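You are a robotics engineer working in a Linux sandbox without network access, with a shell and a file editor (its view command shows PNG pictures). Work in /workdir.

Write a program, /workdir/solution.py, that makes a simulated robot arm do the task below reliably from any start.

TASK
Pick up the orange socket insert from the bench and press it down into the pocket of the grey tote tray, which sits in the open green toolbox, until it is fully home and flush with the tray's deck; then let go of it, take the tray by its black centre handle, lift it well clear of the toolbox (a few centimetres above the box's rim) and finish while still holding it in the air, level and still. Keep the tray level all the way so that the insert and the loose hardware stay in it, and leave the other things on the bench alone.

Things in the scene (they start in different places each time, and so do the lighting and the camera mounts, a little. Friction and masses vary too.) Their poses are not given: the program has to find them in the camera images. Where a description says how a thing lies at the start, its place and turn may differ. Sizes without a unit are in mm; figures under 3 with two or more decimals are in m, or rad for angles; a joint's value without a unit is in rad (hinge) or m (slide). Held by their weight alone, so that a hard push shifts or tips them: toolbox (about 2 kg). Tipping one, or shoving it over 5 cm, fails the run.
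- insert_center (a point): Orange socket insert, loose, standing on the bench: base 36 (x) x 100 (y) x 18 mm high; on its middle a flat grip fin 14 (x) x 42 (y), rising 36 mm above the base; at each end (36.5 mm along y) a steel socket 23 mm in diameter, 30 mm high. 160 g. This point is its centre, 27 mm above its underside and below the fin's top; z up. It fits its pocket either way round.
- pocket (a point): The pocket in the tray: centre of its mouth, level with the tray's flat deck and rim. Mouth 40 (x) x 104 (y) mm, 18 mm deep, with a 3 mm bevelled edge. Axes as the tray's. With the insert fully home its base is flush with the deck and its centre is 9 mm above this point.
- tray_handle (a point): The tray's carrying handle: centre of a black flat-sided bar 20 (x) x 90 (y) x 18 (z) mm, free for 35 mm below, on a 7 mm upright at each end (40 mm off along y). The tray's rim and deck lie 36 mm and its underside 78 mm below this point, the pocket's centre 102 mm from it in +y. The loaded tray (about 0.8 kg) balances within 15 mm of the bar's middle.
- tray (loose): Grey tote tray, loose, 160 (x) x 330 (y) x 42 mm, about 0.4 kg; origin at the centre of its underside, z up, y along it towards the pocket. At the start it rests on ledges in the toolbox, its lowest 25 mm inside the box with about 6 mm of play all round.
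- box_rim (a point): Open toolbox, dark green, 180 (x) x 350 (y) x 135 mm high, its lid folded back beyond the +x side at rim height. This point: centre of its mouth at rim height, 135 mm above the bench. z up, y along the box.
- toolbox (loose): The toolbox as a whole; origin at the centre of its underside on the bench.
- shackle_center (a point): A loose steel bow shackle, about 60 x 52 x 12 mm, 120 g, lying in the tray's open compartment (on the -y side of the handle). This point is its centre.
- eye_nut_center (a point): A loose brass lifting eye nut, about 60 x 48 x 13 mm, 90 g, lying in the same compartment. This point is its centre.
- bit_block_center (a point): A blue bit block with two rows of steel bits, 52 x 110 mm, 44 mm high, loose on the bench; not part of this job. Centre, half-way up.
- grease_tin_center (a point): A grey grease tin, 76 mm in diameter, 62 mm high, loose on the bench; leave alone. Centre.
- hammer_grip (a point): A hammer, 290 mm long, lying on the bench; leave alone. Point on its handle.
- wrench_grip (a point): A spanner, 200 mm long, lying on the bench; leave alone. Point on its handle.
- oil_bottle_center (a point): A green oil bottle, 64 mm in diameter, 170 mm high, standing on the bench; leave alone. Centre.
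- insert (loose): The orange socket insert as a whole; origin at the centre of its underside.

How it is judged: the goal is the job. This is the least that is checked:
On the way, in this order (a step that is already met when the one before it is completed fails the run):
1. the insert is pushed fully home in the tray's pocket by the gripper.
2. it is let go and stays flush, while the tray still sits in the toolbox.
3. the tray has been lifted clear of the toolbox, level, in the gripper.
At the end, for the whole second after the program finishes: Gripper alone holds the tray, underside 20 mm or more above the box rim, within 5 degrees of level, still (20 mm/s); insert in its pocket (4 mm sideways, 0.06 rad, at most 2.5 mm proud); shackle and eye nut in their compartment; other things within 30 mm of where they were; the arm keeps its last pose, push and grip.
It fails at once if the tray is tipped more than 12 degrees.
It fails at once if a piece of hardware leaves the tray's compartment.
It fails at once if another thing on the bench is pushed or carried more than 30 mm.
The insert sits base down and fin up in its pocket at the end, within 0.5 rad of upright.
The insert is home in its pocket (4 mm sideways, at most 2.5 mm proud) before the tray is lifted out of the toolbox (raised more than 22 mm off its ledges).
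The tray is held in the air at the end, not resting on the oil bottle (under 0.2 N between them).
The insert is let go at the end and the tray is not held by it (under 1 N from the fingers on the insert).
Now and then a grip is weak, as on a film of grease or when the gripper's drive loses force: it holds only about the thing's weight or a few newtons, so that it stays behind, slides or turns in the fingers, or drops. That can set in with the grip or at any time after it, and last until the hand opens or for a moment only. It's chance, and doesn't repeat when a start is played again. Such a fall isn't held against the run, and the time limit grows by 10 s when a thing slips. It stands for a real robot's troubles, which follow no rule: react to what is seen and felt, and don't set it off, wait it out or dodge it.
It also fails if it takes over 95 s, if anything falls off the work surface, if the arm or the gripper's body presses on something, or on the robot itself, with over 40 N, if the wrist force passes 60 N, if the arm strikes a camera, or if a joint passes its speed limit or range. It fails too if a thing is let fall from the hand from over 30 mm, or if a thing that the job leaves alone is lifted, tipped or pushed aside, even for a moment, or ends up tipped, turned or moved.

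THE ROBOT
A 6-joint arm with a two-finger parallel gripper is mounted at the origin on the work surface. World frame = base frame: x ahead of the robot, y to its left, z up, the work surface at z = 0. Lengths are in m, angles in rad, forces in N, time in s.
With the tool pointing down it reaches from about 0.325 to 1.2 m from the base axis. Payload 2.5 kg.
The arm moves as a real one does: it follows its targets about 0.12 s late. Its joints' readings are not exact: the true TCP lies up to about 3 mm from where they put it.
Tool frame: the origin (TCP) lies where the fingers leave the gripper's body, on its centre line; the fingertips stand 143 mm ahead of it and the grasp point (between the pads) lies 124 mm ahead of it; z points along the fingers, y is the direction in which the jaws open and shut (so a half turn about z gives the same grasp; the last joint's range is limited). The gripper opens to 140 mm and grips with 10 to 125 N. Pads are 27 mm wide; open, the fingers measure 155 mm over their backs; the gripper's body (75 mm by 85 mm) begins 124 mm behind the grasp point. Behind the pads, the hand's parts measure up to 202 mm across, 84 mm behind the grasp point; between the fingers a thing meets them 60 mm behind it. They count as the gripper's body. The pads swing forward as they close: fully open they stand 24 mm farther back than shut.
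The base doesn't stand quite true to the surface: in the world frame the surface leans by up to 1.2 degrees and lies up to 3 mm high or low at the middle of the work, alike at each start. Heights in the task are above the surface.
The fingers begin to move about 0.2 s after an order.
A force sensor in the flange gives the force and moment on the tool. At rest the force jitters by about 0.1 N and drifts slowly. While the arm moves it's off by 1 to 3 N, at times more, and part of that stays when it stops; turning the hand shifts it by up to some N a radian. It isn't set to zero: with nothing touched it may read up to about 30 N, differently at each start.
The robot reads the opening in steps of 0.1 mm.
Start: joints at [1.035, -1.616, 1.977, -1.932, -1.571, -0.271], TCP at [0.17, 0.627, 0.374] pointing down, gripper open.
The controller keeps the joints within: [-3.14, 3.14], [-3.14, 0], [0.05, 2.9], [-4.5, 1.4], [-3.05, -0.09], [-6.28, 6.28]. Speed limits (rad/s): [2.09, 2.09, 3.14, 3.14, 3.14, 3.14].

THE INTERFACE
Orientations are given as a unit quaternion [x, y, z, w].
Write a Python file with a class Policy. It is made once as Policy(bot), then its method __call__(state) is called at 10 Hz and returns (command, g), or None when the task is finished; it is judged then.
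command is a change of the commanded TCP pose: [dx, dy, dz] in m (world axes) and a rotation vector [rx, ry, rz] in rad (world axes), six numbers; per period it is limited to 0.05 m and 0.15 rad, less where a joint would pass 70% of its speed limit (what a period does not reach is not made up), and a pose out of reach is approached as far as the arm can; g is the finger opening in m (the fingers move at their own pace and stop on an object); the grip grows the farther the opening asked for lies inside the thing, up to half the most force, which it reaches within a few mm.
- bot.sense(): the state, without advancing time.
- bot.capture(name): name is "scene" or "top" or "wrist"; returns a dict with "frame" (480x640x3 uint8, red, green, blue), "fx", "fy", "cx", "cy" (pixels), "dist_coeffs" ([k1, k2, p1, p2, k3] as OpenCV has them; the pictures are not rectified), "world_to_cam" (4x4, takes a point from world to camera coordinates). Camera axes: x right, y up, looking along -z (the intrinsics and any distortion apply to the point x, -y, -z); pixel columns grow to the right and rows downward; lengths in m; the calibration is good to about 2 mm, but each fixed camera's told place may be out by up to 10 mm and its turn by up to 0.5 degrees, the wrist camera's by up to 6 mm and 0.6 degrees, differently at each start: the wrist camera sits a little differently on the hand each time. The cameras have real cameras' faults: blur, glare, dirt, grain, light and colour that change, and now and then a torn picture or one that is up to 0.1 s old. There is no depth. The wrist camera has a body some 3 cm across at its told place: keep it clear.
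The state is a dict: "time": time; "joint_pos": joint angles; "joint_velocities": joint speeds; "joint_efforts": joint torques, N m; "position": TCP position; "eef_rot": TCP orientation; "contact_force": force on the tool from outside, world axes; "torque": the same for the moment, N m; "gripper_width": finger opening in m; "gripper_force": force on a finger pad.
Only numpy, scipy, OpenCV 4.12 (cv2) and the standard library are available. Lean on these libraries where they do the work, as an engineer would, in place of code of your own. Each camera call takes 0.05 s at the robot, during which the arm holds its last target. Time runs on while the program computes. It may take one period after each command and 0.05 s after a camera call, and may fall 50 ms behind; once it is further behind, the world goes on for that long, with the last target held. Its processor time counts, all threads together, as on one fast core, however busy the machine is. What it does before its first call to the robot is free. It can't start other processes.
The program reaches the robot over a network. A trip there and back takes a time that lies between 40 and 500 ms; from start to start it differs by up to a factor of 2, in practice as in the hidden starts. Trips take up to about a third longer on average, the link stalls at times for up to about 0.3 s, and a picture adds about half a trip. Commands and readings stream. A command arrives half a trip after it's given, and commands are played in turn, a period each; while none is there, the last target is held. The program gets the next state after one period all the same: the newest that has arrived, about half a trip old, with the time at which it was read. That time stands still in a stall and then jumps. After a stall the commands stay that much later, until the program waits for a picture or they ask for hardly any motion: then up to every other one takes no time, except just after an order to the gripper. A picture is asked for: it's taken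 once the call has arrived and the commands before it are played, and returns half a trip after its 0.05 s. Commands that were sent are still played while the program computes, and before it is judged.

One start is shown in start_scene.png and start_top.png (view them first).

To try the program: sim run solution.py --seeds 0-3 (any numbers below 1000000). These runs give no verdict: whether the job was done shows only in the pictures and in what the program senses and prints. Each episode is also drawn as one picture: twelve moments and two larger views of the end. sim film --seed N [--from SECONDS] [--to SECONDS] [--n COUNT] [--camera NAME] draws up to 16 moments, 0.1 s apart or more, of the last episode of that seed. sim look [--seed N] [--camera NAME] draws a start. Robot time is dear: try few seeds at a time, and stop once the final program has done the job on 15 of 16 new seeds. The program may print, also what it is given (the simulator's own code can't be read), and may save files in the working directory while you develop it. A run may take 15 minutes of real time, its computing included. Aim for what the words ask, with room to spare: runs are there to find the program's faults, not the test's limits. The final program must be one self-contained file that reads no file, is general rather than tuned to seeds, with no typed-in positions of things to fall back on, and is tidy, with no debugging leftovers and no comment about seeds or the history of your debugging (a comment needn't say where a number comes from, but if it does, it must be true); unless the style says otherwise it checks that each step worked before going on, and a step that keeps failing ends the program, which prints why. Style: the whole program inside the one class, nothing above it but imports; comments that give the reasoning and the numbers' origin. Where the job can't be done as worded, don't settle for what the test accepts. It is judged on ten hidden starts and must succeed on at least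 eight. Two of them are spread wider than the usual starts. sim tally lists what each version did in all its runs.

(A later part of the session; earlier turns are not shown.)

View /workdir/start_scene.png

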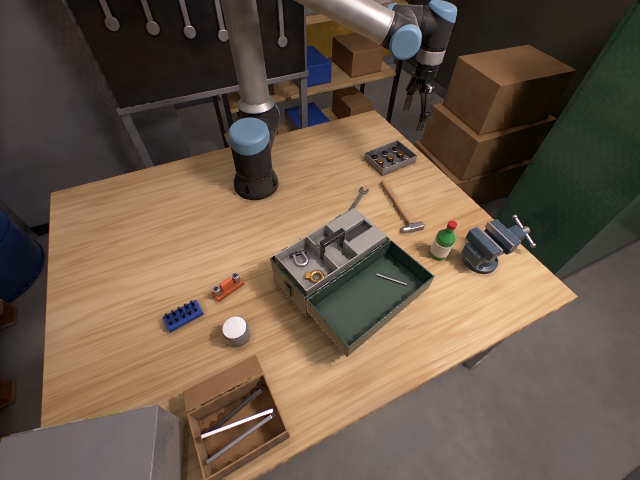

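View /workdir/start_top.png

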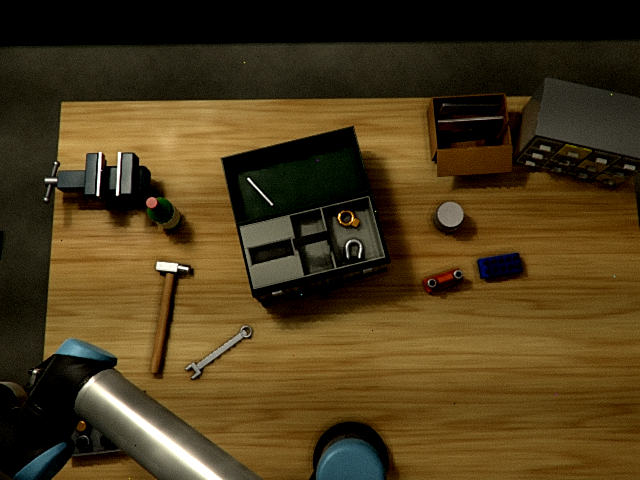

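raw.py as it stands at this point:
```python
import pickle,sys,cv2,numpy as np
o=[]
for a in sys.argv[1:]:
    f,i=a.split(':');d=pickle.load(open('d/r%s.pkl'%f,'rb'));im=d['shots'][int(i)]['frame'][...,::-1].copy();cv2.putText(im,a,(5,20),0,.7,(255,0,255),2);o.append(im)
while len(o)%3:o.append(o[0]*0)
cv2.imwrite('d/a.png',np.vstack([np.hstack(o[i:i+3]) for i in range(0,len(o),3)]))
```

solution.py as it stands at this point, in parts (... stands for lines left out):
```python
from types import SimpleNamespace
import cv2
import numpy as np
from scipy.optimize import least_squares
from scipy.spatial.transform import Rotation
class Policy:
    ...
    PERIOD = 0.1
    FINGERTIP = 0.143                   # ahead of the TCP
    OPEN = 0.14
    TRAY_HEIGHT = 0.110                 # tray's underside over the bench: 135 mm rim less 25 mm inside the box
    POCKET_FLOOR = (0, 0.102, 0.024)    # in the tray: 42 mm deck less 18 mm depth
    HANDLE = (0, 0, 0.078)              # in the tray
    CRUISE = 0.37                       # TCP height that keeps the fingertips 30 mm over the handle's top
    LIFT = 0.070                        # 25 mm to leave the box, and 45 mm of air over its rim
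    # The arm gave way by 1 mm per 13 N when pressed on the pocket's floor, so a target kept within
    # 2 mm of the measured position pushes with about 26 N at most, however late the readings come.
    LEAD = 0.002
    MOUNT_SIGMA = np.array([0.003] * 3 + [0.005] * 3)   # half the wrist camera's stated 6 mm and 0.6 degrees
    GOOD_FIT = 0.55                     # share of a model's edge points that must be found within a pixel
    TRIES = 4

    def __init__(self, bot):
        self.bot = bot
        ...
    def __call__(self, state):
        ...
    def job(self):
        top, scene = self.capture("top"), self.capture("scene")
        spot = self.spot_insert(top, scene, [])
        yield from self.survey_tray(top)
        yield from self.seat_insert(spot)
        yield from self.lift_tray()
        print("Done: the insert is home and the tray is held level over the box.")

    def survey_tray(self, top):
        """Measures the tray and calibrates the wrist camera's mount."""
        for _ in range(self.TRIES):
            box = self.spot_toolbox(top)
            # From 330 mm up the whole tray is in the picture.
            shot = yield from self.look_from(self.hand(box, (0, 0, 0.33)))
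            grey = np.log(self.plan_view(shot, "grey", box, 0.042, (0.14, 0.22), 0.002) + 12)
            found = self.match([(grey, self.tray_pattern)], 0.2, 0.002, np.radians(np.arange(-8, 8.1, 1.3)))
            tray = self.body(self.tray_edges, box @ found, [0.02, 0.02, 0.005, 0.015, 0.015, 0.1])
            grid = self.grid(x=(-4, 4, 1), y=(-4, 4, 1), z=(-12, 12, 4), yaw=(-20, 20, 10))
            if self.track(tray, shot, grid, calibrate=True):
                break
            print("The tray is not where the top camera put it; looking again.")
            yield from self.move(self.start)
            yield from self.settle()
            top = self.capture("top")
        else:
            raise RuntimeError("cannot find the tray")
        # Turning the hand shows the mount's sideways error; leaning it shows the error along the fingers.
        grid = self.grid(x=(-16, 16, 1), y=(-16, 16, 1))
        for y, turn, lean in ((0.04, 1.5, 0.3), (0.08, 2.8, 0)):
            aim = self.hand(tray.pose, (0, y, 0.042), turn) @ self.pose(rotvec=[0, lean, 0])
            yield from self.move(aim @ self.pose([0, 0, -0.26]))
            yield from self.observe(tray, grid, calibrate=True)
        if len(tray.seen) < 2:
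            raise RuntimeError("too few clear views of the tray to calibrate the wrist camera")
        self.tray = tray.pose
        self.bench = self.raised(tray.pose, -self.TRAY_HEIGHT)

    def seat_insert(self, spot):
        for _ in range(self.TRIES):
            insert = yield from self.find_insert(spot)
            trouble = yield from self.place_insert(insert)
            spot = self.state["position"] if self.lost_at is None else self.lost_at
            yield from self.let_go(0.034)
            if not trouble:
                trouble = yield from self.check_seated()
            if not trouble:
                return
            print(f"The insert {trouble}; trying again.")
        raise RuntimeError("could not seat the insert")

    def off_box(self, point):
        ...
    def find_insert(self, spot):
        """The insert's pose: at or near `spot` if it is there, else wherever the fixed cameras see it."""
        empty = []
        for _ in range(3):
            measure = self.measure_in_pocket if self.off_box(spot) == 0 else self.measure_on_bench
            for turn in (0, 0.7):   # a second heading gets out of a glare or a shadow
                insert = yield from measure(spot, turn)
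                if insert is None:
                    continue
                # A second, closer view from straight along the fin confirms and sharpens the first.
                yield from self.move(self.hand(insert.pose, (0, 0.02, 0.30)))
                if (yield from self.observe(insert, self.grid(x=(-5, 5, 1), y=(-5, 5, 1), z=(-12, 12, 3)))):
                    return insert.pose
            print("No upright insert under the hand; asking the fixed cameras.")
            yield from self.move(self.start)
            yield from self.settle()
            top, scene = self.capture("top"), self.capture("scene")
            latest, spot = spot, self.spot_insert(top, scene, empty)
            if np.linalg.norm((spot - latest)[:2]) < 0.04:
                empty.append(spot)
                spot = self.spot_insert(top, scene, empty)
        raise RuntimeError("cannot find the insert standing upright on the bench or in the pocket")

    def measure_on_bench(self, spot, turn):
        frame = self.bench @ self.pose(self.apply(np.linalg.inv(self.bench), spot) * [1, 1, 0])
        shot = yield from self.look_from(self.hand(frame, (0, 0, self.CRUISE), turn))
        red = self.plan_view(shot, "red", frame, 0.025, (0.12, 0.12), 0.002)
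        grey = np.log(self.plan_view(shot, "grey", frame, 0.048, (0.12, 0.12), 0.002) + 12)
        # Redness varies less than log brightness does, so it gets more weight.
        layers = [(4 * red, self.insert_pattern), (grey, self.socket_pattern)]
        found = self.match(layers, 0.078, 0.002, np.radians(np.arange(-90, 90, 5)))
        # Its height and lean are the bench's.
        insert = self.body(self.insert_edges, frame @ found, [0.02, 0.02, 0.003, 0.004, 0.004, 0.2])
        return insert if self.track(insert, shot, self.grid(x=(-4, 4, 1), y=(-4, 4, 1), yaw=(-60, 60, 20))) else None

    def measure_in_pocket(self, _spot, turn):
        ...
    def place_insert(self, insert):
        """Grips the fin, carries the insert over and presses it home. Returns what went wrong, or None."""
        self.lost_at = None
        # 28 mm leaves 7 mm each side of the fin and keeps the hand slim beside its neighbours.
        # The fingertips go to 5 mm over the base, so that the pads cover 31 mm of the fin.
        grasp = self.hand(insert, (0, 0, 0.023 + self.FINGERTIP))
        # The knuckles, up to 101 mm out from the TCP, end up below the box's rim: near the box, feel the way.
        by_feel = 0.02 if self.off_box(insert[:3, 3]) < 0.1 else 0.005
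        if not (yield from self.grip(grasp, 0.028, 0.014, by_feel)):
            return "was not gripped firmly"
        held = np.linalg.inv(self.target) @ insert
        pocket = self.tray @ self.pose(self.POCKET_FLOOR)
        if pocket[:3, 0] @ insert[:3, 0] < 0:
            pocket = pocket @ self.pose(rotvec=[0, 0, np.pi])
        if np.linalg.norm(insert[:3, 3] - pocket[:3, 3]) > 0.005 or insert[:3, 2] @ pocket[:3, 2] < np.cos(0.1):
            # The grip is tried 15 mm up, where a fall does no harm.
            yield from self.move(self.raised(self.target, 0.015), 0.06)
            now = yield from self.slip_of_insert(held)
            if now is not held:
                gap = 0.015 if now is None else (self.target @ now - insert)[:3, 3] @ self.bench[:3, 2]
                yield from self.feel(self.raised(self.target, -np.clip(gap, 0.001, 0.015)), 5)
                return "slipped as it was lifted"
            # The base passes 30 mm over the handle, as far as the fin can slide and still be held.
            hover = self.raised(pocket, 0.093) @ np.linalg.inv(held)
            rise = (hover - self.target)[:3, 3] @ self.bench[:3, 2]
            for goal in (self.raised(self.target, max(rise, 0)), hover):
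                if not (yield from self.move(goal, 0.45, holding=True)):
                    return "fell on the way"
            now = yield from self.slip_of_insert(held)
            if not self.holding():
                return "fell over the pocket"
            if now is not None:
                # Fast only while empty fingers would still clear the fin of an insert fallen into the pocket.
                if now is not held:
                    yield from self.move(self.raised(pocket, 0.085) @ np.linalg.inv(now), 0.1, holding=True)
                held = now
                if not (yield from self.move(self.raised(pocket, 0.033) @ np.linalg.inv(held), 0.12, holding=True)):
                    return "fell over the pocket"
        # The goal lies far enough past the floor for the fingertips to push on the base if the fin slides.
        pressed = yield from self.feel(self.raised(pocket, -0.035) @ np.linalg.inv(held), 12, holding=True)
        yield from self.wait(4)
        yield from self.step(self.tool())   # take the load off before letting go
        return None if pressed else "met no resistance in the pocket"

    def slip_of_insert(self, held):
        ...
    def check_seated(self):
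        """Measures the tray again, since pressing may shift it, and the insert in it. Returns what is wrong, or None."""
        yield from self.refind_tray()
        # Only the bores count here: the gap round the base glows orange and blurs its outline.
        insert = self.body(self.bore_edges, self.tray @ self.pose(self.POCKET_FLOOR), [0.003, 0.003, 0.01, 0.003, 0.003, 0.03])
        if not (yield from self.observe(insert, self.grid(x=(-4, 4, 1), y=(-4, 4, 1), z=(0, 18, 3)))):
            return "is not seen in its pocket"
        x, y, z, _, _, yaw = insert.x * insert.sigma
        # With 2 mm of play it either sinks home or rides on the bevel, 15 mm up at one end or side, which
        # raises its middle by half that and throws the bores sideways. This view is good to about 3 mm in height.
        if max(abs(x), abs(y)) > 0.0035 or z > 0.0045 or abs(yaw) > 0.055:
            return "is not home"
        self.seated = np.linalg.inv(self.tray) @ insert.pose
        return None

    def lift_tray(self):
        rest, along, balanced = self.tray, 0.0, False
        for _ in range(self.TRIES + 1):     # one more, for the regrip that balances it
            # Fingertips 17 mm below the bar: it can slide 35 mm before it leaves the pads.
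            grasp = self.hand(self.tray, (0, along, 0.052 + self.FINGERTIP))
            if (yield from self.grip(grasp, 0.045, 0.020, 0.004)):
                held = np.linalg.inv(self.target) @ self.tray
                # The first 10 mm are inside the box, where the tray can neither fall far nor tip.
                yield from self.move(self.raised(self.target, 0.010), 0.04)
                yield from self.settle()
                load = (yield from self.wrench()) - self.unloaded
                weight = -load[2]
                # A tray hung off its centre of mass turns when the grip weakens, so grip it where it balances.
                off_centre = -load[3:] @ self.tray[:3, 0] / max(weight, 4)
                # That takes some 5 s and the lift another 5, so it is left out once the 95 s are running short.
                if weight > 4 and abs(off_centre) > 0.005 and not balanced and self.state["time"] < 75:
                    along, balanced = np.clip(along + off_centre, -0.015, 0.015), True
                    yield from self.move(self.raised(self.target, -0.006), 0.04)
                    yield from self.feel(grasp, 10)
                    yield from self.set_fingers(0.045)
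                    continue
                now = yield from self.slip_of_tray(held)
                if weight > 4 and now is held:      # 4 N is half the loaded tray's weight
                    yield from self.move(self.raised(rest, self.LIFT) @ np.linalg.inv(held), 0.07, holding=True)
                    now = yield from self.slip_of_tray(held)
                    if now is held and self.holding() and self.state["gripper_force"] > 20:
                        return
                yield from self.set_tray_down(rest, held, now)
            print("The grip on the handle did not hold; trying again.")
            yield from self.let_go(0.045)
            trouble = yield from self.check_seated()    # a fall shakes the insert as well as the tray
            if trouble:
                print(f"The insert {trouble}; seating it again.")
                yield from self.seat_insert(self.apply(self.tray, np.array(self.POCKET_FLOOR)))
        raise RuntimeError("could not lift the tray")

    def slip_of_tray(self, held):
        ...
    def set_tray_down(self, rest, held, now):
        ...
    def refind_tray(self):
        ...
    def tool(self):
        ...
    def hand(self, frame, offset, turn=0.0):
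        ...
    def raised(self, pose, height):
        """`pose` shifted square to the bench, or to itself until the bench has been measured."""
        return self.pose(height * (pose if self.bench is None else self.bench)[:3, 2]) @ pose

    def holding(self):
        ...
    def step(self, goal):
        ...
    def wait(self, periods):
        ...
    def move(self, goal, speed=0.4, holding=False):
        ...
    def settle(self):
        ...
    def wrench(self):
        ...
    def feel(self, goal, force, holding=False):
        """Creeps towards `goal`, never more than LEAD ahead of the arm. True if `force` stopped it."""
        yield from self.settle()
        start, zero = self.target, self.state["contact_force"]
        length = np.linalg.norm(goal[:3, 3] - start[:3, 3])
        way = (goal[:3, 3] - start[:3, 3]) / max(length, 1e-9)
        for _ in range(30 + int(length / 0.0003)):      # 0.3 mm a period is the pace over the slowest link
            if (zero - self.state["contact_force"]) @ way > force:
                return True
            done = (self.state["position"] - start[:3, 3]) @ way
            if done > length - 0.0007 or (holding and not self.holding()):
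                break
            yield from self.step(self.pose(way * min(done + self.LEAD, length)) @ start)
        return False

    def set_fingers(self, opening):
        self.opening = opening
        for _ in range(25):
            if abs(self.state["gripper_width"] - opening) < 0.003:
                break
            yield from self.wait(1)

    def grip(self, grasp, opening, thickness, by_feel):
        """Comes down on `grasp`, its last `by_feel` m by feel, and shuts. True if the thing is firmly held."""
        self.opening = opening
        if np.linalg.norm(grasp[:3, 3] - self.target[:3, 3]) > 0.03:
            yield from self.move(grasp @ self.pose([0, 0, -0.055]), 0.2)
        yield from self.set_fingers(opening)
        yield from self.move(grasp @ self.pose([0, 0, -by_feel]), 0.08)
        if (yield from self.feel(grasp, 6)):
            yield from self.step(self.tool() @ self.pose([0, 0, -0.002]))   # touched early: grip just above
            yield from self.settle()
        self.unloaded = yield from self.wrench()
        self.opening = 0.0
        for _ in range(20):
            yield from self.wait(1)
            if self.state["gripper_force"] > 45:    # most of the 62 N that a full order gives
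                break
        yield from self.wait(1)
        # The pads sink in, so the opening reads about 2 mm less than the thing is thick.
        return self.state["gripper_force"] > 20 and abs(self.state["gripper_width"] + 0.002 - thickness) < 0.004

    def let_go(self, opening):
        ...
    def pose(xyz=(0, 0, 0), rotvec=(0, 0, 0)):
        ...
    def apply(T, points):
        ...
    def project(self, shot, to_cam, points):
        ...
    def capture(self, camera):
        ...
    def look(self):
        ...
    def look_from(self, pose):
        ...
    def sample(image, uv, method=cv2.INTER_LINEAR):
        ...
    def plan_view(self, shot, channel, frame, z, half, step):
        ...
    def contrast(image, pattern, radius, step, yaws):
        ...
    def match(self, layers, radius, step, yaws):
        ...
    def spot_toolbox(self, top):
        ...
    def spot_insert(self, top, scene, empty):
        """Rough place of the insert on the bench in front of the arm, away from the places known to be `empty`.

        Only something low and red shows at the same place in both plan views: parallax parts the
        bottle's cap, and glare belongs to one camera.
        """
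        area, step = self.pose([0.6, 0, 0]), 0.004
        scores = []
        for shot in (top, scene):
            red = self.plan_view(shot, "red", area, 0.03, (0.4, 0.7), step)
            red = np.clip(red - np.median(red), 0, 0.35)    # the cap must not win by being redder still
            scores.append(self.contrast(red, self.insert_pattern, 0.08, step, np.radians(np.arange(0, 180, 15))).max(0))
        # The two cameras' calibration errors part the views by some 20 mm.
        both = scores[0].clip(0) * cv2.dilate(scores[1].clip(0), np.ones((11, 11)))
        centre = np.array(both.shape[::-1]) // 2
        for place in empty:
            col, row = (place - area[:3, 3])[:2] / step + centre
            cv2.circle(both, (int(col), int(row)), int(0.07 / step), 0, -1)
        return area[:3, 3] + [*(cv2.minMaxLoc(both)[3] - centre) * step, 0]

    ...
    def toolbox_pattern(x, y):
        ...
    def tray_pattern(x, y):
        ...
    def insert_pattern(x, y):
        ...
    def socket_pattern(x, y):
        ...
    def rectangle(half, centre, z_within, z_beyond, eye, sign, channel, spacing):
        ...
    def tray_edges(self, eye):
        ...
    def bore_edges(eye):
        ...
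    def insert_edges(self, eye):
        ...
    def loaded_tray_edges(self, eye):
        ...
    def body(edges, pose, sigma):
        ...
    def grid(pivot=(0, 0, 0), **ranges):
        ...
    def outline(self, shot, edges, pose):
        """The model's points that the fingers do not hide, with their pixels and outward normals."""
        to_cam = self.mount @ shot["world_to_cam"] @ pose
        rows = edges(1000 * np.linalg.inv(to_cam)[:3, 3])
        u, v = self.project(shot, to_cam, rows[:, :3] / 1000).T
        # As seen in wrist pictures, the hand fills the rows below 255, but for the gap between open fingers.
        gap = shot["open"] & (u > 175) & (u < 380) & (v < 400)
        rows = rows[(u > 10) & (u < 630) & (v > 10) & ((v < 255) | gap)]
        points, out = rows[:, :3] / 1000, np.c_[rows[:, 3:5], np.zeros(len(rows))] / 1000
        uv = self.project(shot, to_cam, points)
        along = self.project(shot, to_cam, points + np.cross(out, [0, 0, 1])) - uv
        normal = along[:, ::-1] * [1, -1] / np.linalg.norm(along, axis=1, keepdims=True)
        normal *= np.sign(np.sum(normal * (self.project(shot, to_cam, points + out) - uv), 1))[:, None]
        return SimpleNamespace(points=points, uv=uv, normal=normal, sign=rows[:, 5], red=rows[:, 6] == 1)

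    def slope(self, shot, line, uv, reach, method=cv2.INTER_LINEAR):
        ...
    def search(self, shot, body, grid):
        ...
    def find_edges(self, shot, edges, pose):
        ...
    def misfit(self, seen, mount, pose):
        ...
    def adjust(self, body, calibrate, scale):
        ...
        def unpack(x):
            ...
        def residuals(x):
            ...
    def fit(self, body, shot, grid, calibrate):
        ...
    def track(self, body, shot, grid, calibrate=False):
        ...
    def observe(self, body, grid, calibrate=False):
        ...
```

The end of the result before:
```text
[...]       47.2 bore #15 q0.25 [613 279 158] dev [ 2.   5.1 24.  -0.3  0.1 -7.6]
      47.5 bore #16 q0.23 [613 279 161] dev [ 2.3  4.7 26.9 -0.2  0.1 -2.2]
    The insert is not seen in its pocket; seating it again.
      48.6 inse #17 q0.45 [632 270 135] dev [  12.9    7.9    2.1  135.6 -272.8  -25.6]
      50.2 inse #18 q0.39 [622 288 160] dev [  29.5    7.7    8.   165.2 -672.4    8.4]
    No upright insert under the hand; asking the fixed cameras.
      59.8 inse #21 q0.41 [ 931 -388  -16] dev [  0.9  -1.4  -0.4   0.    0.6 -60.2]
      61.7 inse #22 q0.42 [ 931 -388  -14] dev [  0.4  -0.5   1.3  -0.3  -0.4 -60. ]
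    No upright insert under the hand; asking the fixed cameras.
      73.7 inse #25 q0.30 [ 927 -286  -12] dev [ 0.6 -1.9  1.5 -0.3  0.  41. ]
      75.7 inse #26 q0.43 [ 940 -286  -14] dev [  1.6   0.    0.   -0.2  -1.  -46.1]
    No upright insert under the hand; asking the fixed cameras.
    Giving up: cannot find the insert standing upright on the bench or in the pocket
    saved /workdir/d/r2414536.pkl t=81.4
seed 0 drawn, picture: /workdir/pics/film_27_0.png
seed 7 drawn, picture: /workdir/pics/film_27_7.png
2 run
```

```bash
cd /workdir; python3 raw.py 2412717:12 2412717:14 2412717:18 2414536:12 2414536:14 2414536:18; sim film --seed 0 --from 42.4 --to 44 --n 12 --camera wrist
```

View /workdir/d/a.png

```text
picture: /workdir/pics/part_0_0.png
```

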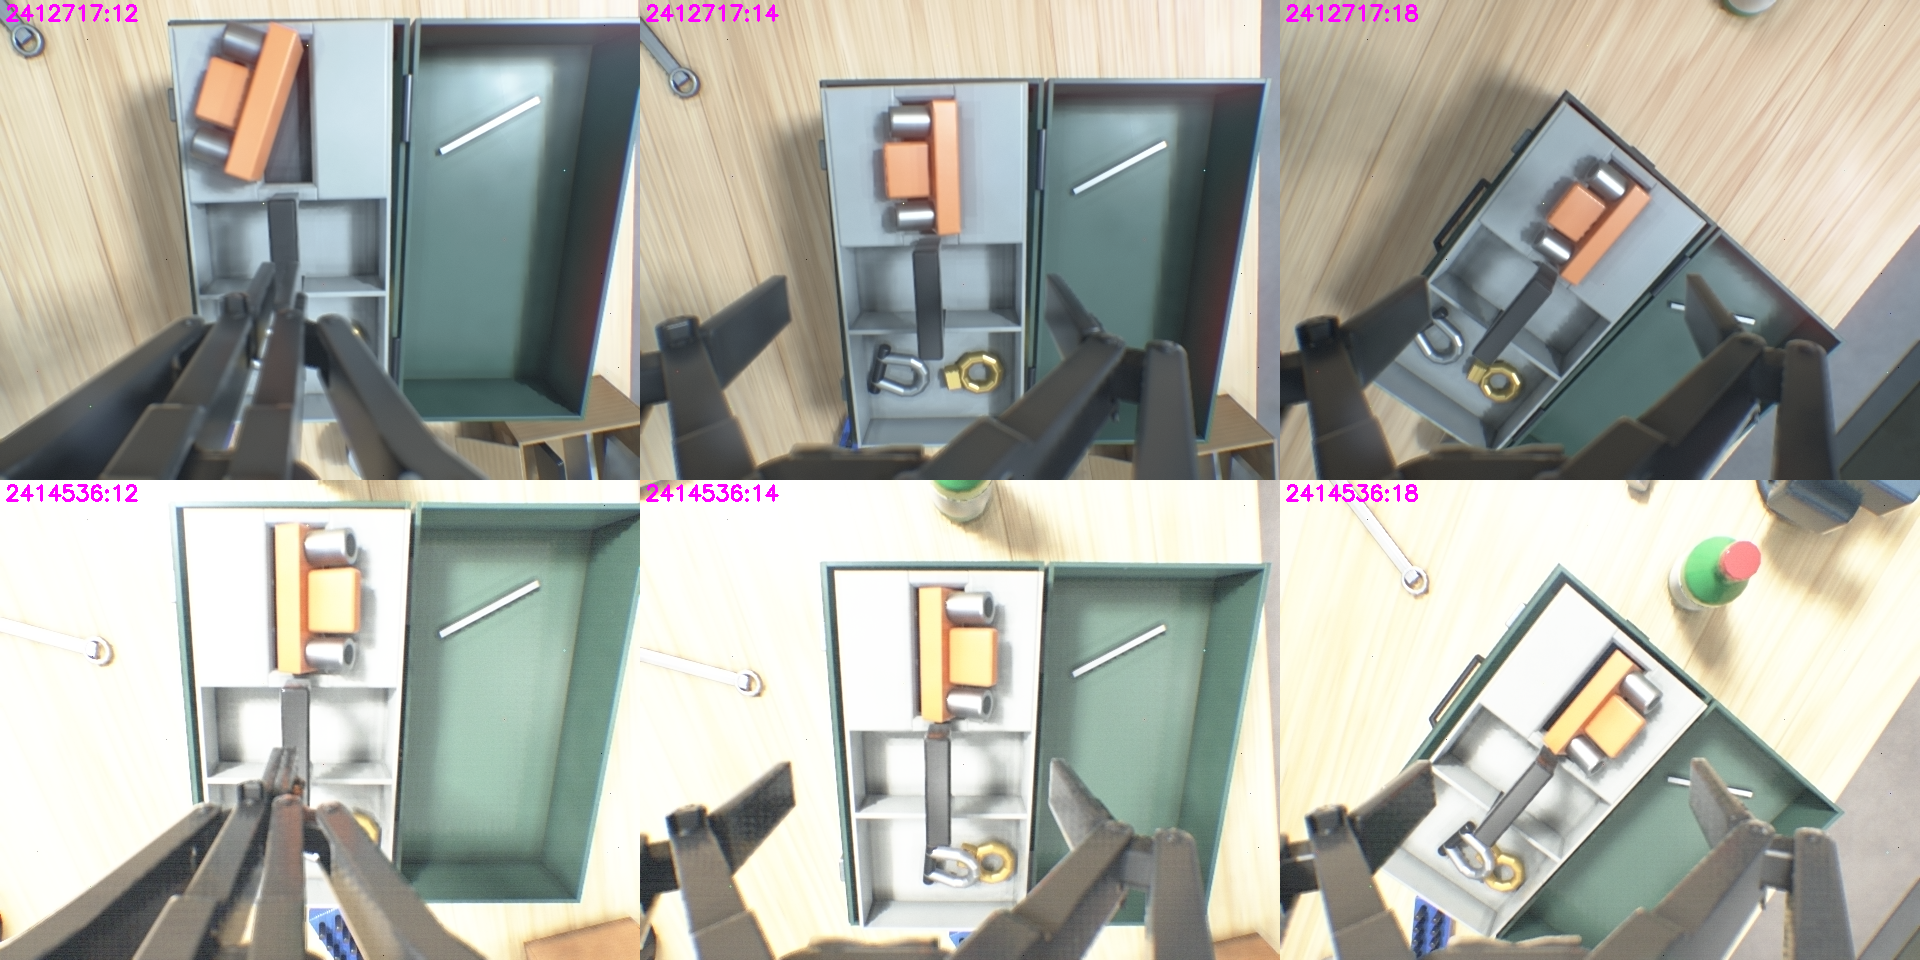

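```bash
cd /workdir; python3 - <<'E'
s=open('solution.py').read()
def rep(a,b):
    global s
    assert s.count(a)==1,(s.count(a),a)
    s=s.replace(a,b)
def cut(a,b,new):
    global s
    assert s.count(a)==1 and s.count(b)==1,(a,b)
    s=s[:s.index(a)]+new+s[s.index(b):]
rep("LIFT = 0.070                        # 25 mm to leave the box, and 45 mm of air over its rim","LIFT = 0.065                        # 25 mm to leave the box, and 40 mm of air over its rim")
rep('''    # The arm gave way by 1 mm per 13 N when pressed on the pocket's floor, so a target kept within
    # 2 mm of the measured position pushes with about 26 N at most, however late the readings come.
''','''    # Pressed on the pocket's floor, the arm acts as a spring of about 13 N/mm (measured). A target kept within
    # 2 mm of the measured position therefore pushes with roughly 26 N, however late the readings come.
''')
rep("    TRIES = 4\n","    TRIES = 4                           # per step, before giving up\n")
rep("self.bench = self.raised(tray.pose, -self.TRAY_HEIGHT)","self.bench = tray.pose @ self.pose([0, 0, -self.TRAY_HEIGHT])")
rep('''        """`pose` shifted square to the bench, or to itself until the bench has been measured."""
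        return self.pose(height * (pose if self.bench is None else self.bench)[:3, 2]) @ pose''','''        """`pose` shifted upwards, square to the bench."""
        return self.pose(height * self.bench[:3, 2]) @ pose''')
rep('''        if pocket[:3, 0] @ insert[:3, 0] < 0:
            pocket = pocket @ self.pose(rotvec=[0, 0, np.pi])
''','')
cut("        # The knuckles, up to 101","        if not (yield from self.grip(grasp, 0.028",'''        knuckles = self.apply(insert, np.array([[-0.101, 0, 0], [0.101, 0, 0]]))
        if self.off_box(insert[:3, 3]) == 0:
            by_feel = 0.012     # beside a cocked insert a fingertip may meet the deck
        elif min(map(self.off_box, knuckles)) < 0.02:
            by_feel = 0.04      # the knuckles, up to 202 mm across, end up below the box's rim
        else:
            by_feel = 0.005
''')
cut('''        empty = []
        for _ in range(3):''',"            measure = self.measure_in_pocket",'''        empty = []
        for attempt in range(3):
            if attempt:
                print("No upright insert under the hand; asking the fixed cameras.")
                yield from self.move(self.start)
                yield from self.settle()
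                top, scene = self.capture("top"), self.capture("scene")
                tried, spot = spot, self.spot_insert(top, scene, empty)
                if np.linalg.norm((spot - tried)[:2]) < 0.04:   # the same wrong thing again
                    empty.append(spot)
                    spot = self.spot_insert(top, scene, empty)
''')
a=s.index('                    return insert.pose\n')+len('                    return insert.pose\n');b=s.index('        raise RuntimeError("cannot find the insert standing')
s=s[:a]+s[b:]
rep("# 0.3 mm a period is the pace over the slowest link","# LEAD per 0.6 s of delay, on the slowest link")
rep("the hand fills the rows below 255, but for","the hand fills the rows from 255 down, but for")
rep("errors part the views by some 20 mm.","errors can part the views by 20 mm or so.")
rep('''        if np.linalg.norm(insert[:3, 3] - pocket[:3, 3]) > 0.005 or insert[:3, 2] @ pocket[:3, 2] < np.cos(0.1):
''','''        # An insert that already stands square in the pocket only needs pressing.
        if np.linalg.norm(insert[:3, 3] - pocket[:3, 3]) > 0.005 or insert[:3, 2] @ pocket[:3, 2] < np.cos(0.1):
''')
rep('''        # The goal lies far enough past the floor for the fingertips to push on the base if the fin slides.
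''','''        # The goal lies far enough past the floor for the fingertips to push on the base if the fin slides.
        # 12 N is well clear of the 3 N that the sensor is off by while the arm moves.
''')
rep('''                # Fast only while empty fingers would still clear the fin of an insert fallen into the pocket.
                if now is not held:
                    yield from self.move(self.raised(pocket, 0.085) @ np.linalg.inv(now), 0.1, holding=True)
                held = now
''','''                if now is not held:     # it slid but is still held: square it up before it passes the handle
                    held = now
                    yield from self.move(self.raised(pocket, 0.085) @ np.linalg.inv(held), 0.1, holding=True)
                # Fast only while empty fingers would still clear the fin of an insert fallen into the pocket.
''')
rep('''                    yield from self.set_fingers(0.045)
                    continue''','''                    continue''')
rep('''        self.opening = opening
        if np.linalg.norm(grasp[:3, 3] - self.target[:3, 3]) > 0.03:
            yield from self.move(grasp @ self.pose([0, 0, -0.055]), 0.2)
''','''        self.opening = opening
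        if np.linalg.norm(grasp[:3, 3] - self.target[:3, 3]) > 0.03:    # not just shifting along the handle
            yield from self.move(grasp @ self.pose([0, 0, -0.055]), 0.2)
''')
rep('''    def lift_tray(self):
''','''    def lift_tray(self):
        """Lifts the tray by its handle. A grip that slips is set down, let go and taken afresh."""
''')
rep('''    def seat_insert(self, spot):
''','''    def seat_insert(self, spot):
        """Fetches the insert from about `spot`, until it is seen to be home with the hand off it."""
''')
rep('''    def measure_on_bench(self, spot, turn):
''','''    def measure_on_bench(self, spot, turn):
        """First view of an insert standing within 120 mm of `spot`; None if there is none."""
''')
rep('''        self.seated = np.linalg.inv(self.tray) @ insert.pose
''','''        self.seated = np.linalg.inv(self.tray) @ insert.pose
        print(f"The insert is home: {1000 * np.hypot(x, y):.1f} mm off centre, {1000 * z:+.1f} mm in height as seen.")
''')
rep('''self.state["gripper_force"] > 20:
                        return''','''self.state["gripper_force"] > 20:
                        print(f"The tray ({weight:.1f} N) hangs level and has not slid in the fingers.")
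                        return''')
rep('''        print("Done: the insert is home and the tray is held level over the box.")
''','''        print("Done.")
''')
open('solution.py','w').write(s)
E
sed -n 1,345p solution.py; awk 'length>125' solution.py
```

```bash
cd /workdir; sim run solution.py --seeds 100-103
```

```text
from types import SimpleNamespace

import cv2
import numpy as np
from scipy.optimize import least_squares
from scipy.spatial.transform import Rotation


class Policy:
    """Seats the socket insert in the tote tray, then lifts the tray out of its toolbox.

    The fixed cameras say roughly where things are. The wrist camera then fits the things' edges,
    and corrects its own mount from views of the tray taken with the hand turned different ways.
    The job is a generator that yields one command per period. Poses are 4x4 matrices in m; a thing's
    frame has its origin in the middle of its underside. Sizes are the task's unless a comment says otherwise.
    """

    PERIOD = 0.1
    FINGERTIP = 0.143                   # ahead of the TCP
    OPEN = 0.14
    TRAY_HEIGHT = 0.110                 # tray's underside over the bench: 135 mm rim less 25 mm inside the box
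    POCKET_FLOOR = (0, 0.102, 0.024)    # in the tray: 42 mm deck less 18 mm depth
    HANDLE = (0, 0, 0.078)              # in the tray
    CRUISE = 0.37                       # TCP height that keeps the fingertips 30 mm over the handle's top
    LIFT = 0.065                        # 25 mm to leave the box, and 40 mm of air over its rim
    # Pressed on the pocket's floor, the arm acts as a spring of about 13 N/mm (measured). A target kept within
    # 2 mm of the measured position therefore pushes with roughly 26 N, however late the readings come.
    LEAD = 0.002
    MOUNT_SIGMA = np.array([0.003] * 3 + [0.005] * 3)   # half the wrist camera's stated 6 mm and 0.6 degrees
    GOOD_FIT = 0.55                     # share of a model's edge points that must be found within a pixel
    TRIES = 4                           # per step, before giving up

    def __init__(self, bot):
        self.bot = bot
        self.state = bot.sense()
        self.start = self.target = self.tool()
        self.opening = self.OPEN
        self.mount, self.mount_x = np.eye(4), np.zeros(6)   # correction to the wrist camera's told pose
        self.tray = self.bench = None       # poses, once measured
        self.seated = None                  # the insert's place in the tray, once home
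        self.unloaded = None                # the wrist's readings just before the latest grip
        self.lost_at = None                 # where the hand was when it lost what it held
        self.script = self.job()

    def __call__(self, state):
        self.state = state
        try:
            return next(self.script), self.opening
        except StopIteration:
            return None
        except RuntimeError as reason:
            print("Giving up:", reason)
            return None

    # ---------------------------------------------------------------- the job

    def job(self):
        top, scene = self.capture("top"), self.capture("scene")
        spot = self.spot_insert(top, scene, [])
        yield from self.survey_tray(top)
        yield from self.seat_insert(spot)
        yield from self.lift_tray()
        print("Done.")

    def survey_tray(self, top):
        """Measures the tray and calibrates the wrist camera's mount."""
        for _ in range(self.TRIES):
            box = self.spot_toolbox(top)
            # From 330 mm up the whole tray is in the picture.
            shot = yield from self.look_from(self.hand(box, (0, 0, 0.33)))
            grey = np.log(self.plan_view(shot, "grey", box, 0.042, (0.14, 0.22), 0.002) + 12)
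            found = self.match([(grey, self.tray_pattern)], 0.2, 0.002, np.radians(np.arange(-8, 8.1, 1.3)))
            tray = self.body(self.tray_edges, box @ found, [0.02, 0.02, 0.005, 0.015, 0.015, 0.1])
            grid = self.grid(x=(-4, 4, 1), y=(-4, 4, 1), z=(-12, 12, 4), yaw=(-20, 20, 10))
            if self.track(tray, shot, grid, calibrate=True):
                break
            print("The tray is not where the top camera put it; looking again.")
            yield from self.move(self.start)
            yield from self.settle()
            top = self.capture("top")
        else:
            raise RuntimeError("cannot find the tray")
        # Turning the hand shows the mount's sideways error; leaning it shows the error along the fingers.
        grid = self.grid(x=(-16, 16, 1), y=(-16, 16, 1))
        for y, turn, lean in ((0.04, 1.5, 0.3), (0.08, 2.8, 0)):
            aim = self.hand(tray.pose, (0, y, 0.042), turn) @ self.pose(rotvec=[0, lean, 0])
            yield from self.move(aim @ self.pose([0, 0, -0.26]))
            yield from self.observe(tray, grid, calibrate=True)
        if len(tray.seen) < 2:
            raise RuntimeError("too few clear views of the tray to calibrate the wrist camera")
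        self.tray = tray.pose
        self.bench = tray.pose @ self.pose([0, 0, -self.TRAY_HEIGHT])

    def seat_insert(self, spot):
        """Fetches the insert from about `spot`, until it is seen to be home with the hand off it."""
        for _ in range(self.TRIES):
            insert = yield from self.find_insert(spot)
            trouble = yield from self.place_insert(insert)
            spot = self.state["position"] if self.lost_at is None else self.lost_at
            yield from self.let_go(0.034)
            if not trouble:
                trouble = yield from self.check_seated()
            if not trouble:
                return
            print(f"The insert {trouble}; trying again.")
        raise RuntimeError("could not seat the insert")

    def off_box(self, point):
        """How far a point lies outside the toolbox, seen from above; 0 if it is over it."""
        return np.linalg.norm((abs(self.apply(np.linalg.inv(self.tray), point)[:2]) - [0.09, 0.175]).clip(0))

    def find_insert(self, spot):
        """The insert's pose: at or near `spot` if it is there, else wherever the fixed cameras see it."""
        empty = []
        for attempt in range(3):
            if attempt:
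                print("No upright insert under the hand; asking the fixed cameras.")
                yield from self.move(self.start)
                yield from self.settle()
                top, scene = self.capture("top"), self.capture("scene")
                tried, spot = spot, self.spot_insert(top, scene, empty)
                if np.linalg.norm((spot - tried)[:2]) < 0.04:   # the same wrong thing again
                    empty.append(spot)
                    spot = self.spot_insert(top, scene, empty)
            measure = self.measure_in_pocket if self.off_box(spot) == 0 else self.measure_on_bench
            for turn in (0, 0.7):   # a second heading gets out of a glare or a shadow
                insert = yield from measure(spot, turn)
                if insert is None:
                    continue
                # A second, closer view from straight along the fin confirms and sharpens the first.
                yield from self.move(self.hand(insert.pose, (0, 0.02, 0.30)))
                if (yield from self.observe(insert, self.grid(x=(-5, 5, 1), y=(-5, 5, 1), z=(-12, 12, 3)))):
                    return insert.pose
        raise RuntimeError("cannot find the insert standing upright on the bench or in the pocket")

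    def measure_on_bench(self, spot, turn):
        """First view of an insert standing within 120 mm of `spot`; None if there is none."""
        frame = self.bench @ self.pose(self.apply(np.linalg.inv(self.bench), spot) * [1, 1, 0])
        shot = yield from self.look_from(self.hand(frame, (0, 0, self.CRUISE), turn))
        red = self.plan_view(shot, "red", frame, 0.025, (0.12, 0.12), 0.002)
        grey = np.log(self.plan_view(shot, "grey", frame, 0.048, (0.12, 0.12), 0.002) + 12)
        # Redness varies less than log brightness does, so it gets more weight.
        layers = [(4 * red, self.insert_pattern), (grey, self.socket_pattern)]
        found = self.match(layers, 0.078, 0.002, np.radians(np.arange(-90, 90, 5)))
        # Its height and lean are the bench's.
        insert = self.body(self.insert_edges, frame @ found, [0.02, 0.02, 0.003, 0.004, 0.004, 0.2])
        return insert if self.track(insert, shot, self.grid(x=(-4, 4, 1), y=(-4, 4, 1), yaw=(-60, 60, 20))) else None

    def measure_in_pocket(self, _spot, turn):
        """A dropped insert may lie cocked in the pocket: find its bores first, then swing the base under them."""
        shot = yield from self.look_from(self.hand(self.tray, (0, 0.08, 0.30), turn))
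        bores = self.body(self.bore_edges, self.tray @ self.pose(self.POCKET_FLOOR), np.ones(6))
        guess = self.search(shot, bores, self.grid(x=(-27, 27, 1.5), y=(-15, 15, 1.5), z=(0, 24, 6), yaw=(-80, 80, 40)))
        insert = self.body(self.insert_edges, guess, [0.02, 0.02, 0.01, 0.2, 0.3, 0.1])
        grid = self.grid(x=(-1, 1, 1), y=(-1, 1, 1), pitch=(-240, 240, 40), roll=(-600, 600, 40), pivot=(0, 0, 0.048))
        return insert if self.track(insert, shot, grid) else None

    def place_insert(self, insert):
        """Grips the fin, carries the insert over and presses it home. Returns what went wrong, or None."""
        self.lost_at = None
        # 28 mm leaves 7 mm each side of the fin and keeps the hand slim beside its neighbours.
        # The fingertips go to 5 mm over the base, so that the pads cover 31 mm of the fin.
        grasp = self.hand(insert, (0, 0, 0.023 + self.FINGERTIP))
        knuckles = self.apply(insert, np.array([[-0.101, 0, 0], [0.101, 0, 0]]))
        if self.off_box(insert[:3, 3]) == 0:
            by_feel = 0.012     # beside a cocked insert a fingertip may meet the deck
        elif min(map(self.off_box, knuckles)) < 0.02:
            by_feel = 0.04      # the knuckles, up to 202 mm across, end up below the box's rim
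        else:
            by_feel = 0.005
        if not (yield from self.grip(grasp, 0.028, 0.014, by_feel)):
            return "was not gripped firmly"
        held = np.linalg.inv(self.target) @ insert
        pocket = self.tray @ self.pose(self.POCKET_FLOOR)
        # An insert that already stands square in the pocket only needs pressing.
        if np.linalg.norm(insert[:3, 3] - pocket[:3, 3]) > 0.005 or insert[:3, 2] @ pocket[:3, 2] < np.cos(0.1):
            # The grip is tried 15 mm up, where a fall does no harm.
            yield from self.move(self.raised(self.target, 0.015), 0.06)
            now = yield from self.slip_of_insert(held)
            if now is not held:
                gap = 0.015 if now is None else (self.target @ now - insert)[:3, 3] @ self.bench[:3, 2]
                yield from self.feel(self.raised(self.target, -np.clip(gap, 0.001, 0.015)), 5)
                return "slipped as it was lifted"
            # The base passes 30 mm over the handle, as far as the fin can slide and still be held.
            hover = self.raised(pocket, 0.093) @ np.linalg.inv(held)
            rise = (hover - self.target)[:3, 3] @ self.bench[:3, 2]
            for goal in (self.raised(self.target, max(rise, 0)), hover):
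                if not (yield from self.move(goal, 0.45, holding=True)):
                    return "fell on the way"
            now = yield from self.slip_of_insert(held)
            if not self.holding():
                return "fell over the pocket"
            if now is not None:
                if now is not held:     # it slid but is still held: square it up before it passes the handle
                    held = now
                    yield from self.move(self.raised(pocket, 0.085) @ np.linalg.inv(held), 0.1, holding=True)
                # Fast only while empty fingers would still clear the fin of an insert fallen into the pocket.
                if not (yield from self.move(self.raised(pocket, 0.033) @ np.linalg.inv(held), 0.12, holding=True)):
                    return "fell over the pocket"
        # The goal lies far enough past the floor for the fingertips to push on the base if the fin slides.
        # 12 N is well clear of the 3 N that the sensor is off by while the arm moves.
        pressed = yield from self.feel(self.raised(pocket, -0.035) @ np.linalg.inv(held), 12, holding=True)
        yield from self.wait(4)
        yield from self.step(self.tool())   # take the load off before letting go
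        return None if pressed else "met no resistance in the pocket"

    def slip_of_insert(self, held):
        """The insert's pose in the hand: `held` itself if it has not moved, None if it is not seen."""
        yield from self.settle()
        # Between flat pads it can only slide along them and pitch.
        insert = self.body(self.insert_edges, self.tool() @ held, [0.002, 0.004, 0.015, 0.06, 0.003, 0.005])
        grid = self.grid(x=(-1, 1, 1), y=(-8, 8, 1), z=(-30, 3, 3), pitch=(-300, 300, 100), pivot=(0, 0, 0.04))
        if not (yield from self.observe(insert, grid)):
            return None
        _, y, z, pitch, _, _ = insert.x * insert.sigma
        # Only one socket shows. A firmly held insert scatters by about 3 mm in height and 0.05 rad
        # in pitch in this view, but by only 1 mm lengthwise at the height of the pads.
        if abs(y - 0.04 * pitch) < 0.003 and abs(z) < 0.006 and abs(pitch) < 0.12:
            return held
        return np.linalg.inv(self.tool()) @ insert.pose

    def check_seated(self):
        """Measures the tray again, since pressing may shift it, and the insert in it. Returns what is wrong, or None."""
        yield from self.refind_tray()
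        # Only the bores count here: the gap round the base glows orange and blurs its outline.
        insert = self.body(self.bore_edges, self.tray @ self.pose(self.POCKET_FLOOR), [0.003, 0.003, 0.01, 0.003, 0.003, 0.03])
        if not (yield from self.observe(insert, self.grid(x=(-4, 4, 1), y=(-4, 4, 1), z=(0, 18, 3)))):
            return "is not seen in its pocket"
        x, y, z, _, _, yaw = insert.x * insert.sigma
        # With 2 mm of play it either sinks home or rides on the bevel, 15 mm up at one end or side, which
        # raises its middle by half that and throws the bores sideways. This view is good to about 3 mm in height.
        if max(abs(x), abs(y)) > 0.0035 or z > 0.0045 or abs(yaw) > 0.055:
            return "is not home"
        self.seated = np.linalg.inv(self.tray) @ insert.pose
        print(f"The insert is home: {1000 * np.hypot(x, y):.1f} mm off centre, {1000 * z:+.1f} mm in height as seen.")
        return None

    def lift_tray(self):
        """Lifts the tray by its handle. A grip that slips is set down, let go and taken afresh."""
        rest, along, balanced = self.tray, 0.0, False
        for _ in range(self.TRIES + 1):     # one more, for the regrip that balances it
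            # Fingertips 17 mm below the bar: it can slide 35 mm before it leaves the pads.
            grasp = self.hand(self.tray, (0, along, 0.052 + self.FINGERTIP))
            if (yield from self.grip(grasp, 0.045, 0.020, 0.004)):
                held = np.linalg.inv(self.target) @ self.tray
                # The first 10 mm are inside the box, where the tray can neither fall far nor tip.
                yield from self.move(self.raised(self.target, 0.010), 0.04)
                yield from self.settle()
                load = (yield from self.wrench()) - self.unloaded
                weight = -load[2]
                # A tray hung off its centre of mass turns when the grip weakens, so grip it where it balances.
                off_centre = -load[3:] @ self.tray[:3, 0] / max(weight, 4)
                # That takes some 5 s and the lift another 5, so it is left out once the 95 s are running short.
                if weight > 4 and abs(off_centre) > 0.005 and not balanced and self.state["time"] < 75:
                    along, balanced = np.clip(along + off_centre, -0.015, 0.015), True
                    yield from self.move(self.raised(self.target, -0.006), 0.04)
                    yield from self.feel(grasp, 10)
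                    continue
                now = yield from self.slip_of_tray(held)
                if weight > 4 and now is held:      # 4 N is half the loaded tray's weight
                    yield from self.move(self.raised(rest, self.LIFT) @ np.linalg.inv(held), 0.07, holding=True)
                    now = yield from self.slip_of_tray(held)
                    if now is held and self.holding() and self.state["gripper_force"] > 20:
                        print(f"The tray ({weight:.1f} N) hangs level and has not slid in the fingers.")
                        return
                yield from self.set_tray_down(rest, held, now)
            print("The grip on the handle did not hold; trying again.")
            yield from self.let_go(0.045)
            trouble = yield from self.check_seated()    # a fall shakes the insert as well as the tray
            if trouble:
                print(f"The insert {trouble}; seating it again.")
                yield from self.seat_insert(self.apply(self.tray, np.array(self.POCKET_FLOOR)))
        raise RuntimeError("could not lift the tray")

    def slip_of_tray(self, held):
        """The tray's pose in the hand: `held` itself if it has not moved, None if it is not seen."""
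        yield from self.settle()
        tray = self.body(self.loaded_tray_edges, self.tool() @ held, [0.002, 0.01, 0.015, 0.1, 0.005, 0.01])
        grid = self.grid(x=(-1, 1, 2), y=(-4, 4, 2), z=(-33, 3, 3), pitch=(-200, 200, 20), pivot=self.HANDLE)
        if not self.holding() or not (yield from self.observe(tray, grid)):
            return None
        _, _, z, pitch, roll, _ = tray.x * tray.sigma
        if abs(z) < 0.005 and np.hypot(pitch, roll) < np.radians(2.5):  # half the tilt allowed
            return held
        return np.linalg.inv(self.tool()) @ tray.pose

    def set_tray_down(self, rest, held, now):
        """Puts a slipping tray back on its ledges: levelled first, then down, the last of it by feel."""
        if now is not None and self.holding():
            held = now
            height = (np.linalg.inv(rest) @ self.target @ held)[2, 3]
            if height > 0.008:
                for h in (height, 0.008):
                    if self.holding():
                        yield from self.move(self.raised(rest, h) @ np.linalg.inv(held), 0.06, holding=True)
        if self.holding():
            yield from self.feel(self.raised(rest, -0.003) @ np.linalg.inv(held), 12, holding=True)

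    def refind_tray(self):
        """Measures the tray afresh. After a fall it may even lie with a side or an end up on the box's rim."""
        self.opening = self.OPEN
        view = (0, 0.04, 0.28)      # shows the deck, the handle and both sockets
        yield from self.move(self.hand(self.tray, view))
        yield from self.set_fingers(self.OPEN)
        tray = self.body(self.tray_edges, self.tray, [0.006, 0.006, 0.001, 0.003, 0.003, 0.03])
        if not (yield from self.observe(tray, self.grid(x=(-10, 10, 1), y=(-10, 10, 1), yaw=(-30, 30, 15)))):
            yield from self.move(self.hand(self.bench, (0, 0, self.TRAY_HEIGHT + 0.33)))
            prior = self.raised(self.bench, self.TRAY_HEIGHT)
            tray = self.body(self.tray_edges, prior, [0.015, 0.015, 0.015, 0.05, 0.08, 0.05])
            # The rim is 25 mm above the ledges: 75 mrad over the tray's length, 150 over its width.
            grid = self.grid(x=(-15, 15, 2.5), y=(-15, 15, 2.5), z=(0, 13, 13), pitch=(-75, 75, 75),
                             roll=(-150, 150, 150), yaw=(-60, 60, 30))
            if not (yield from self.observe(tray, grid)):
                raise RuntimeError("cannot see the tray any more")
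            yield from self.move(self.hand(tray.pose, view))
            yield from self.observe(tray, self.grid(x=(-4, 4, 1), y=(-4, 4, 1)))
        self.tray = tray.pose

    # ---------------------------------------------------------------- hand and arm

    def tool(self):
        return self.pose(self.state["position"], Rotation.from_quat(self.state["eef_rot"]).as_rotvec())

    def hand(self, frame, offset, turn=0.0):
        """TCP pose at `offset` in `frame`: pointing down, jaws along its x, the camera on its +y side."""
        down = np.array([[0, 1, 0, 0], [1, 0, 0, 0], [0, 0, -1, 0], [0, 0, 0, 1.0]])
        return frame @ self.pose(offset, [0, 0, turn]) @ down

    def raised(self, pose, height):
        """`pose` shifted upwards, square to the bench."""
        return self.pose(height * self.bench[:3, 2]) @ pose

    def holding(self):
        """Whether something is between the shut fingers. Notes where the hand was when it came up empty."""
        if self.state["gripper_width"] > 0.007:     # half the fin, the thinnest thing gripped
            return True
        if self.lost_at is None:
            self.lost_at = self.state["position"].copy()
        return False

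    def step(self, goal):
        turn = Rotation.from_matrix(goal[:3, :3] @ self.target[:3, :3].T).as_rotvec()
        command = np.r_[goal[:3, 3] - self.target[:3, 3], turn]
        self.target = goal
        yield command
        insert = self.body(self.bore_edges, self.tray @ self.pose(self.POCKET_FLOOR), [0.003, 0.003, 0.01, 0.003, 0.003, 0.03])
```

```text
seed 100: ran (48.14 s, 1.28 s of it while the program computed)
  peaks (forces smoothed over 0.04 s; joint_speed as a share of its limit): {'wrist_N': 26.03, 'joint_speed': 0.41}
  printed:
    The insert is home: 1.3 mm off centre, -0.5 mm in height as seen.
    The tray (8.2 N) hangs level and has not slid in the fingers.
    Done.
seed 101: ran (45.24 s, 1.38 s of it while the program computed)
  peaks (forces smoothed over 0.04 s; joint_speed as a share of its limit): {'wrist_N': 25.55, 'joint_speed': 0.39}
  printed:
    The insert is home: 1.7 mm off centre, -0.9 mm in height as seen.
    The tray (6.9 N) hangs level and has not slid in the fingers.
    Done.
seed 102: ran (45.03 s, 1.34 s of it while the program computed)
  peaks (forces smoothed over 0.04 s; joint_speed as a share of its limit): {'wrist_N': 23.54, 'joint_speed': 0.41}
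  printed:
    The insert is home: 1.7 mm off centre, +0.5 mm in height as seen.
    The tray (7.2 N) hangs level and has not slid in the fingers.
    Done.
seed 103: ran (43.38 s, 1.23 s of it while the program computed)
  peaks (forces smoothed over 0.04 s; joint_speed as a share of its limit): {'wrist_N': 26.18, 'joint_speed': 0.4}
  printed:
    The insert is home: 1.6 mm off centre, -0.4 mm in height as seen.
    The tray (8.3 N) hangs level and has not slid in the fingers.
    Done.
seed 100 drawn, picture: /workdir/pics/film_31_100.png
seed 101 drawn, picture: /workdir/pics/film_31_101.png
seed 102 drawn, picture: /workdir/pics/film_31_102.png
seed 103 drawn, picture: /workdir/pics/film_31_103.png
4 run
```

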